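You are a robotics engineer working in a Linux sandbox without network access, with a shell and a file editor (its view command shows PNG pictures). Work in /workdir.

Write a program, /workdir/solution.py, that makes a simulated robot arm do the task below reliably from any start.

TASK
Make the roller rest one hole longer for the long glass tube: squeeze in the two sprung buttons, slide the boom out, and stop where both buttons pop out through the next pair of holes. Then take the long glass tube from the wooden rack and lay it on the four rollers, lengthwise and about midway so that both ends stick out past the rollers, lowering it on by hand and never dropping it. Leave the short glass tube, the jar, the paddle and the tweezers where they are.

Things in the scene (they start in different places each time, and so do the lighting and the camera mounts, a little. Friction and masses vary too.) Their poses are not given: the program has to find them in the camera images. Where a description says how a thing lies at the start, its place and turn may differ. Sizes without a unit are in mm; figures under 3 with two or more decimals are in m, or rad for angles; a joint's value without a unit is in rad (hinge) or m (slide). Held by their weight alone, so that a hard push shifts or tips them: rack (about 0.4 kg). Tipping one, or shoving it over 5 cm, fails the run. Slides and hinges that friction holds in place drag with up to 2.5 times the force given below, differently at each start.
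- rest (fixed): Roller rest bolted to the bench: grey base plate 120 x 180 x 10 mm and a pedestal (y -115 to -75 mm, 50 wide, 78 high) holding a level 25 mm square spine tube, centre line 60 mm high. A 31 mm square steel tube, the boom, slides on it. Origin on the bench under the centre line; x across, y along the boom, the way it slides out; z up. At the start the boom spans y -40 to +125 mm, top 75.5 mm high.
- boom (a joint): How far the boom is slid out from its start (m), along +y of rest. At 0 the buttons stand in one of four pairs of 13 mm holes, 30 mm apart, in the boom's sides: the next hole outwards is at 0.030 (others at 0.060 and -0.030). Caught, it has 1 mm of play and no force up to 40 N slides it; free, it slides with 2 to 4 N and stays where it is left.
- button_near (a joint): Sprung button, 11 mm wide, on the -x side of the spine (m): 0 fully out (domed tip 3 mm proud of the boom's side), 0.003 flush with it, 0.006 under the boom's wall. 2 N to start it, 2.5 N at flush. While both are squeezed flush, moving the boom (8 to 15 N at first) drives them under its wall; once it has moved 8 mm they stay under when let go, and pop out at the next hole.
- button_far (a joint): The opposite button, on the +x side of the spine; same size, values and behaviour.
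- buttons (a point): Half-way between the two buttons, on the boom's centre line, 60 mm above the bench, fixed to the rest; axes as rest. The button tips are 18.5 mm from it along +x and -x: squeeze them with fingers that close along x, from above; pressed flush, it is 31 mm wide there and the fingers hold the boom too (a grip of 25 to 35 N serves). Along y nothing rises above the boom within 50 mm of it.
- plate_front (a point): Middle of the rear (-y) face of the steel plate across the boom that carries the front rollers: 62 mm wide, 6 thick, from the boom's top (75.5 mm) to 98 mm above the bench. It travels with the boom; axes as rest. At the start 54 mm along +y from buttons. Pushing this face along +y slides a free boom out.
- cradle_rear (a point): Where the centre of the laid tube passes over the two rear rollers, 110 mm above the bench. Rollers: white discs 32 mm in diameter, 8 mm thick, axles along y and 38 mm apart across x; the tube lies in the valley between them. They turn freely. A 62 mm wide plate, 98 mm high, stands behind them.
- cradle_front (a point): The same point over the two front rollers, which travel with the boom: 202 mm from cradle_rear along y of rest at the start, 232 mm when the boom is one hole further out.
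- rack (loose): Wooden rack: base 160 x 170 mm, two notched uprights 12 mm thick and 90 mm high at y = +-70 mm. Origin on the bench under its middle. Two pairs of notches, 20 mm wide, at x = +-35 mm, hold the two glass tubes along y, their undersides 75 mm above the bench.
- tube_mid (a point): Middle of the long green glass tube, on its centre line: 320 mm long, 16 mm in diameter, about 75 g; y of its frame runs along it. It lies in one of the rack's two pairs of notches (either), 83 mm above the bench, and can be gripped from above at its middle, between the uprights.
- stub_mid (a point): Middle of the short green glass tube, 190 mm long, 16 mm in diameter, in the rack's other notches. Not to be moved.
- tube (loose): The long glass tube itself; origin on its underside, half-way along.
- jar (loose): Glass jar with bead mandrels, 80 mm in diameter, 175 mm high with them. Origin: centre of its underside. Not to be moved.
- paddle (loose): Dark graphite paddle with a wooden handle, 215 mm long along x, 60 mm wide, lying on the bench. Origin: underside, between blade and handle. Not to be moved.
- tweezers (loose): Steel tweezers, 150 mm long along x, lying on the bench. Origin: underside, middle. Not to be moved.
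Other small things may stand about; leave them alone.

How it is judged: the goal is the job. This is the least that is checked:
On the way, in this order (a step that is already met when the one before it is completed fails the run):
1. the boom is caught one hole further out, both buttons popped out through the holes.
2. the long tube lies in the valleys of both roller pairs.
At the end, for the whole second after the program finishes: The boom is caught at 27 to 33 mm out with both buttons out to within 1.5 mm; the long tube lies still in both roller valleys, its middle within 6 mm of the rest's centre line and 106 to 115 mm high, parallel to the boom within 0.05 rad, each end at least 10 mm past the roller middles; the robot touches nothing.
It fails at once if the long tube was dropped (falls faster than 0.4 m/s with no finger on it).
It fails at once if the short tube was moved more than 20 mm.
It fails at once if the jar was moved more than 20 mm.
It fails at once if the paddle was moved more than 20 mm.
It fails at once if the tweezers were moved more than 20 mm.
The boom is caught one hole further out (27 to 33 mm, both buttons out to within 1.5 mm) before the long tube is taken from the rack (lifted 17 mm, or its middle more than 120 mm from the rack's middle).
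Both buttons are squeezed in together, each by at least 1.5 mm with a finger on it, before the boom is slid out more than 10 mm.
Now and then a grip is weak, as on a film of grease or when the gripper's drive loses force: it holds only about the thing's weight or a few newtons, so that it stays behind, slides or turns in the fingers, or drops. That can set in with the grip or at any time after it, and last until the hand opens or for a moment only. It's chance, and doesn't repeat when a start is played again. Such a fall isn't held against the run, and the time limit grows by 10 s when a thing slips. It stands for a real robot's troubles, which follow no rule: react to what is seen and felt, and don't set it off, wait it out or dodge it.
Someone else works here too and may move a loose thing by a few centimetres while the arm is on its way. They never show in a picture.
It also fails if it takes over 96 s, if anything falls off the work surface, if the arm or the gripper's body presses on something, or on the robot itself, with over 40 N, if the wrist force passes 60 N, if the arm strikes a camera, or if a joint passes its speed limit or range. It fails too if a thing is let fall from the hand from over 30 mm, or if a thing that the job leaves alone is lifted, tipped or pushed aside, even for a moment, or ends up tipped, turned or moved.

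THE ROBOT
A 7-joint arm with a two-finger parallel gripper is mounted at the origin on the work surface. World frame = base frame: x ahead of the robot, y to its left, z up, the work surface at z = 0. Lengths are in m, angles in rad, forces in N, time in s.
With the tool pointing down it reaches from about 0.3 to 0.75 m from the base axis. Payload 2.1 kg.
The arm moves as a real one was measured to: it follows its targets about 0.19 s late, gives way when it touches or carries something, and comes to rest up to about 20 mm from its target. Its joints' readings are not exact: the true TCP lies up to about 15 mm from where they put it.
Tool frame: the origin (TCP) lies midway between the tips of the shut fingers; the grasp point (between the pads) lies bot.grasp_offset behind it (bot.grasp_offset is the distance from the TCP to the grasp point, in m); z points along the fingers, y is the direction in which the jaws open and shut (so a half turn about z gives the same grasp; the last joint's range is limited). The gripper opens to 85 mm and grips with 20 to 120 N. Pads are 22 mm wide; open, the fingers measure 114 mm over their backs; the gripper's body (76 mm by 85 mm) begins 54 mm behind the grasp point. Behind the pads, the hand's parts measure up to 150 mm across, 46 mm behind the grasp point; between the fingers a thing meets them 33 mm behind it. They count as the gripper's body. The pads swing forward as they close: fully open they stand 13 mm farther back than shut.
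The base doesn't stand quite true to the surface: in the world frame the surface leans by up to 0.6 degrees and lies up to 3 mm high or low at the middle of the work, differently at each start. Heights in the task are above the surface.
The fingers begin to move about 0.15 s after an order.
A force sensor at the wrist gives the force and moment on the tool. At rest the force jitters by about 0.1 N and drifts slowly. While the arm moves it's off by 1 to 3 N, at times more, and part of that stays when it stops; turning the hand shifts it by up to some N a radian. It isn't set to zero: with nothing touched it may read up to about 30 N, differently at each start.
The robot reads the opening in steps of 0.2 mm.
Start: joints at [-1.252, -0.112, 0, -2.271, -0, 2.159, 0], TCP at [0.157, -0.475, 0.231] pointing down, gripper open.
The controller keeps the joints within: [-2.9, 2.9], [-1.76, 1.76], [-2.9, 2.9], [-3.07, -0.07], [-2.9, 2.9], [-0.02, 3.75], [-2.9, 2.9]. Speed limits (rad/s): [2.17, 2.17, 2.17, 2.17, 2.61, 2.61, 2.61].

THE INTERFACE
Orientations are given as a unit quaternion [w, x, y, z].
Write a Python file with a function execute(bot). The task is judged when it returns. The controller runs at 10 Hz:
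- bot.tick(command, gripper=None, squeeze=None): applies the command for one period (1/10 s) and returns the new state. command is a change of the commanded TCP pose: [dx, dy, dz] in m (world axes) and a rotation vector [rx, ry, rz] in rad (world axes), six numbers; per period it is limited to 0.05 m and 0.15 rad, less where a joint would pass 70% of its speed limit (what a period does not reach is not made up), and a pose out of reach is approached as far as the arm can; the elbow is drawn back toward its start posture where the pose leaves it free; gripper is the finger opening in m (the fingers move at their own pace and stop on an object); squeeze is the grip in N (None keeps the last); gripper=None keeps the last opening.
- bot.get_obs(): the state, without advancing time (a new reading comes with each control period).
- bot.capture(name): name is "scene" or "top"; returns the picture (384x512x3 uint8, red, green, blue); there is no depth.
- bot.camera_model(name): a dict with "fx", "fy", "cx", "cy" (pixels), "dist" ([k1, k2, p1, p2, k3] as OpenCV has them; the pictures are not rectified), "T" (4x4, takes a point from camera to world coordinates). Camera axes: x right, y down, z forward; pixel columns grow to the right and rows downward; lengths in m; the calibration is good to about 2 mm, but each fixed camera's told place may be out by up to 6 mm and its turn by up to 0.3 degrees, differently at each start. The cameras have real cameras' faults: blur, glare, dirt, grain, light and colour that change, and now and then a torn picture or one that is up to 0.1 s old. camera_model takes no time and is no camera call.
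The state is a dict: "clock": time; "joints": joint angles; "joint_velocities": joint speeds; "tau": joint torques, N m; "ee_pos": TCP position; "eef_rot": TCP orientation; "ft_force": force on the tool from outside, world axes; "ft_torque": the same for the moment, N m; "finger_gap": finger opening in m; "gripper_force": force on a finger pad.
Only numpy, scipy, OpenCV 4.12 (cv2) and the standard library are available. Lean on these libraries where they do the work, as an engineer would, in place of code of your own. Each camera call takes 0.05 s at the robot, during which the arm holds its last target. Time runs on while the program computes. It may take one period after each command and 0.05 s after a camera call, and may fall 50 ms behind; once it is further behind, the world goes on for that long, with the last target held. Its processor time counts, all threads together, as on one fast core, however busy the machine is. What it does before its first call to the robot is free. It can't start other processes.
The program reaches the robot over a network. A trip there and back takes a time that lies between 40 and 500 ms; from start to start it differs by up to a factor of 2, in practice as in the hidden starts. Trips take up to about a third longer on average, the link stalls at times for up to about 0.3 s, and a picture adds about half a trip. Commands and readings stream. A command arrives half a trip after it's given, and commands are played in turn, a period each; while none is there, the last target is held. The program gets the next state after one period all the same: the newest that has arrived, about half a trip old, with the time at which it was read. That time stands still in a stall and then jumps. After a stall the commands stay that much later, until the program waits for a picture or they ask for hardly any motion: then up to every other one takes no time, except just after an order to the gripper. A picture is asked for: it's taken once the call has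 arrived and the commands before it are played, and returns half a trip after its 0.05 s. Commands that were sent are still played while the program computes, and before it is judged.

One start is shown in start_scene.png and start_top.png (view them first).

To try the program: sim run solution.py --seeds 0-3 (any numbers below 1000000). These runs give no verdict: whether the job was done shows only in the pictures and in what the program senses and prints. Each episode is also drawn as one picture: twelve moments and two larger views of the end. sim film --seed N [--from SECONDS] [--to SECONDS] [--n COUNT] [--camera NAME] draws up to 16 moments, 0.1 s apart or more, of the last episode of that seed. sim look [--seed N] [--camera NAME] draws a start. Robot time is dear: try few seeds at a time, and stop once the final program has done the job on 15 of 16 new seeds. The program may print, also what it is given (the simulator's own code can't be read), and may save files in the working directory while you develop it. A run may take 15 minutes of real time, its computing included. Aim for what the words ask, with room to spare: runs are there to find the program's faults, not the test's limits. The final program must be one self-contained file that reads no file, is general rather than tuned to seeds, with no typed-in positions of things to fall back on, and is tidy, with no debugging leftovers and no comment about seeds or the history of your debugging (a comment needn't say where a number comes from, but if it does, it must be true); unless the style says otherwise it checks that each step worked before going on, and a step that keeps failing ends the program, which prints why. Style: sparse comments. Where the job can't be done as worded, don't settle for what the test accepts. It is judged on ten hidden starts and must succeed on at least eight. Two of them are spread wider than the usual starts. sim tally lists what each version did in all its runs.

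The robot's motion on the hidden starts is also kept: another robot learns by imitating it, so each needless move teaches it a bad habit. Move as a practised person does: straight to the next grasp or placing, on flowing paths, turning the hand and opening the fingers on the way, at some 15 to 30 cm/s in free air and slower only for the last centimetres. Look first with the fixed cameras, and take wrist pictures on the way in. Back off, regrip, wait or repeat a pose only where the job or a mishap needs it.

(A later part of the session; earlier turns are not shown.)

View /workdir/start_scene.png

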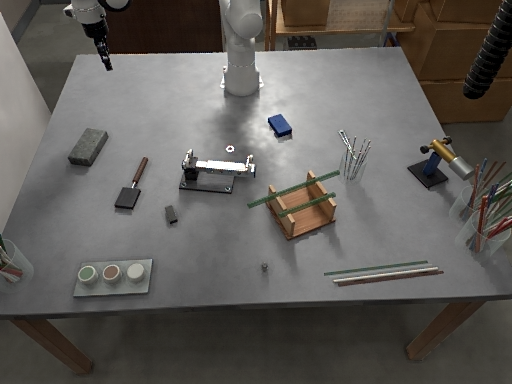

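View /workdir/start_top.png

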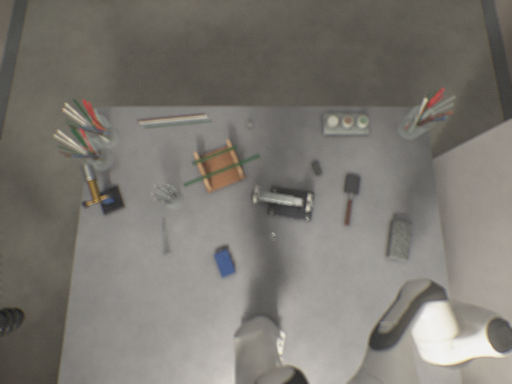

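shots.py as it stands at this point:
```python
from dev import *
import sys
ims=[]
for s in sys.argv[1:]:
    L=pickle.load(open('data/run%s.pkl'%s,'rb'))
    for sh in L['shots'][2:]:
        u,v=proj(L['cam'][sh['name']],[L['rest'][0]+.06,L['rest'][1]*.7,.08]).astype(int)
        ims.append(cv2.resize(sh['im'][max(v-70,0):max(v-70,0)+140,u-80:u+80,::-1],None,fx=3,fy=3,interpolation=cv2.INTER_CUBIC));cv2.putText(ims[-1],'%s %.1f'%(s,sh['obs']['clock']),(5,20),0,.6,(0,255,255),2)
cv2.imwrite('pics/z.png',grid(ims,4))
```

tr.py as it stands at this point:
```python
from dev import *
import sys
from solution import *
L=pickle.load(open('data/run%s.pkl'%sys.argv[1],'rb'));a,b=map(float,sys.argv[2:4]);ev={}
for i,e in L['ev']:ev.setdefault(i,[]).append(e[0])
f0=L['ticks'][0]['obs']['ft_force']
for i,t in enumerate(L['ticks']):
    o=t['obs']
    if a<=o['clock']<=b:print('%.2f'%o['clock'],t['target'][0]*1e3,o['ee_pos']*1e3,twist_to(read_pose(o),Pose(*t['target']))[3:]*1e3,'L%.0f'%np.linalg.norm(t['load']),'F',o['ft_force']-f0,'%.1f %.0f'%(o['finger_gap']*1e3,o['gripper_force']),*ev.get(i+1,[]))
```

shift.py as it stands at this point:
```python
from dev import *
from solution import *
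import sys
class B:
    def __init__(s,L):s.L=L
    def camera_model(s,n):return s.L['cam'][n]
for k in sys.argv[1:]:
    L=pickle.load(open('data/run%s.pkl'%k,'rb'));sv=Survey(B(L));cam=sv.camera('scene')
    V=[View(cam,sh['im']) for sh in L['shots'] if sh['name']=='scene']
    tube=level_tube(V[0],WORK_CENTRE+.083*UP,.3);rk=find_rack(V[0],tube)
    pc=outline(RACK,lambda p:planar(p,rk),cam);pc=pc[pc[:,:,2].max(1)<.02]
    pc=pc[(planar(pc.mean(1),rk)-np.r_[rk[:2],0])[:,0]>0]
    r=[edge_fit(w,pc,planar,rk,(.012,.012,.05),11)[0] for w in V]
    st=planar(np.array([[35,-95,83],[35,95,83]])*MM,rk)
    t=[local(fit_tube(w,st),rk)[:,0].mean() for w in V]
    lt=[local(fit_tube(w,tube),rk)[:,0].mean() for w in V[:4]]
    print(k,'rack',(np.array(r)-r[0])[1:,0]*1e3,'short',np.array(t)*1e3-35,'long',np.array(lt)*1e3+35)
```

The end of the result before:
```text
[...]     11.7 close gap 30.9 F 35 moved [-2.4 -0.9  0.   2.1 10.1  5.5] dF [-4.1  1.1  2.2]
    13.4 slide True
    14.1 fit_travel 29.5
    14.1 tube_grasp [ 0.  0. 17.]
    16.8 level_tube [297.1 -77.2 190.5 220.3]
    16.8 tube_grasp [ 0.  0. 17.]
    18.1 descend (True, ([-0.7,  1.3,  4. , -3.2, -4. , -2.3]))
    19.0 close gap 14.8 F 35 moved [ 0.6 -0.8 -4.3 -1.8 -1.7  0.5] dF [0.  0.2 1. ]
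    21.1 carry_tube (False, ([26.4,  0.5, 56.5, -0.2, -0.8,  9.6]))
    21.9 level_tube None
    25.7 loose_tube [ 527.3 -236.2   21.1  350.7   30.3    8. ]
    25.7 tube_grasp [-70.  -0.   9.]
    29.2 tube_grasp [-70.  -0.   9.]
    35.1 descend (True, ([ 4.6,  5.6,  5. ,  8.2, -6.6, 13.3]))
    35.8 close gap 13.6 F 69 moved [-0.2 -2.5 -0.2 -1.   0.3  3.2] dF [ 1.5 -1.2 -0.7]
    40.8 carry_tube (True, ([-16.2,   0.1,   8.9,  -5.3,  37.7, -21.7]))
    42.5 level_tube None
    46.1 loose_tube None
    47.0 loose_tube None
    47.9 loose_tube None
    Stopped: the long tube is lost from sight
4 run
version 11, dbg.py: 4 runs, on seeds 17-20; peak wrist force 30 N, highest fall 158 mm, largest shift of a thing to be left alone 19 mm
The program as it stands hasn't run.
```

```bash
cd /workdir; python3 shots.py 20 18; python3 tr.py 17 11.5 15 | cut -c1-150; python3 tr.py 20 35.5 41.2; python3 shift.py 17 18 19 20
```

View /workdir/pics/z.png

```text
11.58 [ 515.9 -122.4   47.5] [ 515.6 -121.9   46.8] [-3.   6.4  0.8] L0 F [-4.4  0.5  2.5] 30.7 38 close gap 30.7 F 38
11.68 [ 515.6 -121.9   46.8] [ 515.6 -121.9   46.8] [ 0.  0. -0.] L0 F [-4.5  0.4  2.7] 30.7 38
11.76 [ 515.6 -121.9   46.8] [ 515.6 -121.9   46.8] [ 0. -0. -0.] L0 F [-4.6  0.6  2.7] 30.7 38
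11.89 [ 515.6 -121.9   46.8] [ 515.6 -121.9   46.8] [ 0. -0. -0.] L0 F [-4.4  0.6  2.7] 30.7 38
11.98 [ 515.6 -121.9   46.8] [ 515.6 -121.9   46.8] [ 0.  0. -0.] L0 F [-4.5  0.4  2.8] 30.7 38
12.07 [ 515.6 -121.9   46.8] [ 515.6 -121.8   46.8] [ 0. -0.  0.] L0 F [-4.6  0.5  2.8] 30.7 38
12.19 [ 515.6 -121.9   46.8] [ 515.6 -121.8   46.8] [ 0. -0.  0.] L0 F [-4.6  0.5  2.7] 30.7 38
12.26 [ 515.6 -121.9   46.8] [ 515.6 -121.9   46.8] [ 0. -0. -0.] L0 F [-4.7  0.6  2.8] 30.7 38
12.38 [ 515.6 -121.9   46.8] [ 515.6 -121.9   46.8] [ 0. -0. -0.] L0 F [-4.6  0.5  2.8] 30.7 38
12.49 [ 515.6 -121.9   46.8] [ 515.6 -121.8   46.8] [-0. -0.  0.] L0 F [-4.6  0.4  2.8] 30.7 38
12.57 [ 515.6 -121.9   46.8] [ 515.6 -121.8   46.8] [ 0. -0.  0.] L0 F [-4.4  0.4  3. ] 30.7 38
12.65 [ 515.6 -121.9   46.8] [ 515.6 -121.8   46.8] [ 0.  0. -0.] L0 F [-4.5  0.4  2.9] 30.7 38
12.78 [ 515.6 -121.9   46.8] [ 515.6 -121.9   46.8] [ 0. -0. -0.] L0 F [-4.4  0.5  2.8] 30.7 38
12.87 [ 515.6 -121.9   46.8] [ 515.6 -121.9   46.8] [ 0. -0. -0.] L0 F [-4.5  0.6  2.6] 30.7 38
13.00 [ 515.6 -121.9   46.8] [ 515.6 -121.9   46.8] [-0.  0.  0.] L0 F [-4.6  0.5  2.7] 30.7 38
13.08 [ 515.6 -121.9   46.8] [ 515.6 -121.9   46.8] [-0.1  0.   0. ] L0 F [-4.8  0.6  2.9] 30.7 38
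13.16 [ 515.6 -121.9   46.8] [ 515.6 -121.9   46.8] [-0.2  0.1  0.1] L0 F [-4.6  0.5  2.8] 30.7 38
13.29 [ 515.6 -121.9   46.8] [ 515.6 -121.9   46.8] [-0.3  0.1  0.1] L0 F [-4.8  0.6  2.9] 30.7 38
13.40 [ 515.6 -121.9   46.8] [ 515.6 -121.9   46.8] [-0.4  0.1  0.2] L0 F [-4.5  0.5  2.9] 30.7 38
13.49 [ 515.6 -121.9   46.8] [ 515.6 -121.9   46.8] [-0.4  0.1  0.2] L0 F [-4.7  0.5  3.1] 30.7 38
13.59 [ 515.6 -121.9   46.8] [ 515.6 -121.9   46.8] [-0.5  0.1  0.3] L0 F [-4.8  0.7  3.1] 30.7 38
13.68 [ 515.6 -121.9   46.8] [ 515.6 -121.9   46.8] [-0.6  0.2  0.3] L0 F [-4.8  0.5  2.9] 30.7 38
13.79 [ 515.6 -121.9   46.8] [ 515.6 -121.9   46.8] [-0.7  0.2  0.4] L0 F [-4.9  0.5  3. ] 30.7 38
13.86 [ 515.6 -121.9   46.8] [ 515.6 -121.9   46.8] [-0.7  0.2  0.3] L0 F [-4.7  0.6  3.1] 30.7 38
14.00 [ 515.6 -121.9   46.8] [ 515.6 -121.9   46.8] [-0.8  0.2  0.4] L0 F [-4.8  0.6  3.1] 30.7 38
14.07 [ 515.6 -121.9   46.8] [ 515.6 -121.9   46.8] [-0.9  0.2  0.4] L0 F [-4.9  0.6  3.2] 30.7 38
14.15 [ 515.6 -121.9   46.8] [ 515.6 -121.9   46.8] [-0.9  0.2  0.5] L0 F [-4.7  0.6  3.1] 30.7 38
14.28 [ 515.6 -121.9   46.8] [ 515.6 -121.9   46.8] [-1.   0.3  0.5] L0 F [-4.9  0.5  3.2] 30.7 38
14.37 [ 515.6 -121.9   46.8] [ 515.6 -121.9   46.8] [-1.   0.3  0.6] L0 F [-4.7  0.5  3.2] 30.7 38
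14.49 [ 515.6 -121.9   46.8] [ 515.6 -121.9   46.8] [-1.1  0.3  0.6] L0 F [-4.8  0.7  3.1] 30.7 38
14.57 [ 515.6 -121.9   46.8] [ 515.6 -121.9   46.8] [-1.2  0.3  0.6] L0 F [-4.8  0.5  3.2] 30.7 38
14.70 [ 515.6 -121.9   46.8] [ 515.6 -121.9   46.8] [-0.1  0.   0. ] L0 F [-4.8  0.5  3. ] 30.7 38
14.79 [ 515.6 -121.9   46.8] [ 515.6 -121.9   46.8] [-0.1  0.1  0.1] L0 F [-4.8  0.8  3.2] 30.7 38 slide
14.79 [ 515.6 -121.9   46.8] [ 515.6 -121.9   46.8] [-0.1  0.1  0.1] L0 F [-4.8  0.8  3.2] 30.7 38
14.97 [ 515.6 -121.9   46.8] [ 515.6 -121.9   46.8] [-0.2  0.1  0.1] L0 F [-4.9  0.7  3.3] 30.7 38
35.52 [401.3 -44.8   3. ] [406.  -39.2   8. ] [ 8.4 -6.6 16.8] L0 F [-3.4  1.3  2.5] 27.0 1
35.61 [401.3 -44.8   3. ] [406.  -39.2   8.1] [ 8.4 -6.6 17.2] L0 F [-3.4  1.2  2.8] 27.0 1
35.78 [401.3 -44.8   3. ] [405.7 -41.3   7.9] [ 7.6 -6.2 15.9] L0 F [-1.3 -0.1  2. ] 13.6 69
35.84 [401.3 -44.8   3. ] [405.7 -41.7   7.9] [ 7.2 -6.2 16.5] L0 F [-1.5 -0.   1.8] 13.6 69 close gap 13.6 F 69
35.91 [401.3 -44.8   6.3] [405.8 -41.8   7.9] [ 7.1 -6.3 17.1] L0 F [-1.8 -0.2  1.5] 13.6 68
36.06 [401.3 -44.8  10.1] [405.8 -41.8   7.9] [ 7.1 -6.4 17.5] L0 F [-1.6 -0.3  1.3] 13.6 68
36.16 [401.3 -44.8  13. ] [405.8 -42.    8. ] [ 7.  -6.4 17.8] L0 F [-1.7 -0.4  1. ] 13.6 68
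36.21 [401.3 -44.8  17. ] [405.8 -42.    8. ] [ 7.  -6.5 17.9] L0 F [-1.8 -0.4  0.8] 13.6 68
36.38 [401.3 -44.8  24.5] [405.9 -42.3   8. ] [ 6.9 -6.6 18.2] L0 F [-1.9 -0.2  0.7] 13.6 68
36.48 [401.3 -44.8  32. ] [406.2 -41.8   8.1] [ 7.1 -6.1 14.1] L0 F [-1.6 -0.7 -0.3] 13.6 68
36.55 [401.3 -44.8  39.6] [406.4 -41.3   8.4] [ 6.5 -5.7 11.1] L0 F [-1.2 -0.4 -0.8] 13.6 68
36.69 [401.3 -44.8  47.2] [405.7 -41.9  10.3] [ 2.3 -6.5  9.2] L0 F [-1.1  0.  -1.4] 13.6 68
36.79 [401.3 -44.8  54.8] [405.3 -42.2  12.9] [ 0.7 -6.5 10.7] L0 F [-0.9  0.  -1.2] 13.6 68
36.84 [401.3 -44.8  62.4] [405.3 -42.2  14.7] [ 0.8 -5.6 11. ] L0 F [-0.6  0.2 -1.1] 13.6 68
36.99 [401.3 -44.8  69.9] [405.7 -42.5  23.2] [ 2.1 -2.8  9.8] L0 F [-0.9  0.4 -1.3] 13.6 68
37.09 [401.3 -44.8  77.5] [405.7 -42.5  30.5] [ 3.5 -0.5  8.5] L0 F [-0.4 -0.4 -4.1] 13.6 68
37.17 [401.3 -44.8  85.1] [403.  -41.9  34.9] [7.3 8.9 8.9] L0 F [-0.3 -0.6 -7.9] 13.6 68
37.28 [401.3 -44.8  92.7] [399.5 -41.   39.5] [10.5 20.  11. ] L0 F [-0.5 -0.1 -8. ] 13.6 68
37.39 [401.3 -44.8 100.3] [396.7 -40.5  44.3] [12.7 28.8 12.2] L0 F [ -0.3  -1.7 -15.5] 13.6 69
37.49 [401.3 -44.8 107.9] [392.3 -40.4  46.2] [13.7 40.6 18.9] L0 F [ -0.1  -1.1 -18.5] 13.6 69
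37.58 [401.3 -44.8 115.4] [389.1 -40.3  47.9] [14.5 50.1 25.6] L0 F [ -0.7  -1.5 -20.3] 13.6 69
37.67 [401.3 -44.8 122. ] [386.4 -39.9  50.4] [16.  59.7 31.4] L0 F [ -1.3  -1.5 -24. ] 13.6 69
37.77 [401.3 -44.8 125. ] [381.9 -39.9  53.7] [18.  72.2 35.7] L0 F [ -5.8  -3.  -18.8] 13.6 72
37.86 [401.3 -44.8 129.2] [378.9 -41.5  58.5] [17.2 77.4 39.2] L0 F [-9.  -1.2 -7.3] 13.6 75
37.95 [401.3 -44.8 139. ] [376.1 -41.6  64.1] [17.8 82.9 40.3] L0 F [ -5.2  -1.2 -26.6] 13.6 74
38.07 [401.3 -44.8 154.6] [371.8 -40.5  67.7] [17.3 93.1 46. ] L0 F [ -6.1  -1.5 -26.8] 13.6 76
38.18 [402.4 -44.5 175.8] [368.2 -39.2  71.5] [ 18.6 104.1  51.2] L0 F [ -6.9  -0.5 -29.1] 13.6 76
38.28 [412.2 -42.  189.4] [365.7 -37.7  74.6] [ 25.1  89.1 134.1] L0 F [ -8.5   1.2 -25.9] 13.6 77
38.37 [423.1 -39.2 191.2] [363.8 -35.7  77.6] [ 33.5  68.2 226.2] L0 F [-10.1   0.9 -24.3] 13.6 77
38.48 [433.5 -36.6 190.9] [361.3 -34.4  82.7] [ 41.3  48.5 318.9] L0 F [ -9.7   1.4 -27. ] 13.6 78
38.54 [442.9 -34.2 188.7] [359.8 -33.3  86.4] [ 50.1  26.1 413.4] L0 F [-15.8   7.6 -15. ] 13.6 78
38.66 [451.1 -32.1 183.1] [368.4 -27.9 108.4] [ 55.7 -15.9 496.3] L0 F [-7.   4.6 -5. ] 13.6 70
38.66 [459.  -30.1 171.2] [368.4 -27.9 108.4] [ 61.6 -43.1 589.6] L0 F [-7.   4.6 -5. ] 13.6 70
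38.89 [465.6 -28.4 154.6] [394.1 -34.2 171.6] [ 35.7 -74.3 463. ] L0 F [-7.3 -0.6 -0.7] 13.6 74
38.99 [468.5 -27.7 140.3] [403.2 -35.2 182.4] [ 25.  -66.1 378.7] L0 F [-6.1  0.8 -2.8] 13.6 72
39.09 [469.2 -27.5 129. ] [413.5 -32.5 185.2] [ 15.  -51.9 294.4] L0 F [-4.6  0.9 -2.2] 13.6 72
39.19 [469.4 -27.4 121. ] [425.2 -30.1 184.1] [  4.6 -35.3 204.7] L0 F [-2.7  0.6 -0.3] 13.6 71
39.24 [469.4 -27.4 116.3] [431.8 -29.6 182.5] [ -1.2 -28.7 157.5] L0 F [-1.4  0.4  0.4] 13.6 70
39.31 [469.4 -27.4 112.9] [440.1 -29.3 178.7] [ -8.7 -17.7  97.3] L0 F [-0.3  0.4  0.6] 13.6 70
39.49 [469.4 -27.4 109.5] [453.2 -30.3 156.2] [-16.   14.5   2.5] L0 F [-2.8  5.2 10.1] 13.6 73
39.58 [469.4 -27.4 106.7] [455.4 -27.6 142.8] [-10.   20.1 -14.3] L0 F [-3.3  2.1  5. ] 13.6 72
39.68 [469.4 -27.4 104.7] [455.9 -26.6 130.9] [ -6.4  27.8 -21.7] L0 F [-4.5  1.5  4.4] 13.6 71
39.77 [469.4 -27.4 103.7] [455.6 -26.8 123.2] [ -4.4  33.8 -23.2] L0 F [-4.5  1.5  4.6] 13.6 70
39.84 [469.4 -27.4 102.7] [455.4 -27.3 118.4] [ -3.2  36.8 -23.6] L0 F [-4.6  1.6  4.7] 13.6 70
39.98 [469.4 -27.4 101.7] [455.  -27.7 113. ] [ -2.7  39.1 -24.3] L0 F [-6.1  0.9  4.9] 13.6 70
40.08 [469.4 -27.4 100.7] [454.6 -27.8 110.5] [ -3.4  38.7 -24.1] L0 F [-5.4  1.4  4.8] 13.6 70
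40.18 [469.4 -27.4  99.7] [454.3 -27.7 108.5] [ -4.6  38.  -23.5] L0 F [-5.3  1.2  5.1] 13.6 70
40.28 [469.4 -27.4  98.7] [454.  -27.6 107.2] [ -5.3  37.9 -23.1] L0 F [-5.3  0.9  4.6] 13.6 70
40.37 [469.4 -27.4  97.7] [453.8 -27.6 106. ] [ -5.   37.6 -23.1] L0 F [-5.5  1.2  4.7] 13.6 70
40.48 [469.4 -27.4  96.7] [453.6 -27.5 104.8] [ -5.   37.8 -22.4] L0 F [-5.7  1.   5.5] 13.6 70
40.58 [469.4 -27.4  95.7] [453.5 -27.4 104.1] [ -5.2  37.9 -22.1] L0 F [-5.7  1.2  5.6] 13.6 70
40.69 [469.4 -27.4  94.7] [453.3 -27.3 103.4] [ -5.5  37.9 -21.9] L0 F [-6.1  1.   5.1] 13.6 70
40.79 [469.4 -27.4  93.7] [453.2 -27.3 102.5] [ -5.3  37.7 -21.7] L0 F [-6.   1.3  5.7] 13.6 70 carry_tube
40.88 [469.4 -27.4  93.7] [452.6 -27.4 101.4] [ -5.1  38.9 -22.4] L0 F [-5.9  1.1  3.8] 13.6 69
40.95 [469.4 -27.4  93.7] [452.6 -27.4 100.4] [ -4.9  38.4 -22.2] L0 F [-6.1  1.4  5. ] 13.6 69
41.07 [469.4 -27.4  93.7] [452.5 -27.4  99. ] [ -4.8  39.1 -21.7] L0 F [-6.5  1.3  5.6] 13.6 69
41.19 [469.4 -27.4  97.2] [452.3 -27.3  98. ] [ -4.9  39.6 -21.1] L0 F [-6.7  1.2  5.7] 13.6 69
17 rack [-0.1 -0.1 -0.1 -0.1 -0.1 11.2 11.2 11.2 11.2] short [ 0.3  0.2 -0.   0.   0.1  0.3  7.7  7.7  7.7  7.7] long [ 0.1 -0.1  0.1  0.1]
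18 rack [ 0.   0.   0.  -0.1 -0.1 -0.1  0.   0.  -0.1] short [-1.  -1.1 -1.2 -1.6 -1.3 -1.  -1.  -1.  -1.  -1. ] long [ 0.  0. -0.  0.]
19 rack [ 0.1  0.1  0.1 -0.1  0.2  0.1  0.1  1.5] short [-0.4 -0.3 -0.3 -0.3 -0.2 -0.3 -0.2 -0.2  0.4] long [ 0. -0. -0. -0.]
20 rack [0. 0. 0. 0. 0. 0. 0. 0. 0. 0. 0.] short [-0.8 -2.5 -2.6 -2.5 -2.6 -2.6 -1.7 -2.  -1.8 -1.7 -1.7 -1.8] long [0.1 0.1 0.1 0.2]
```

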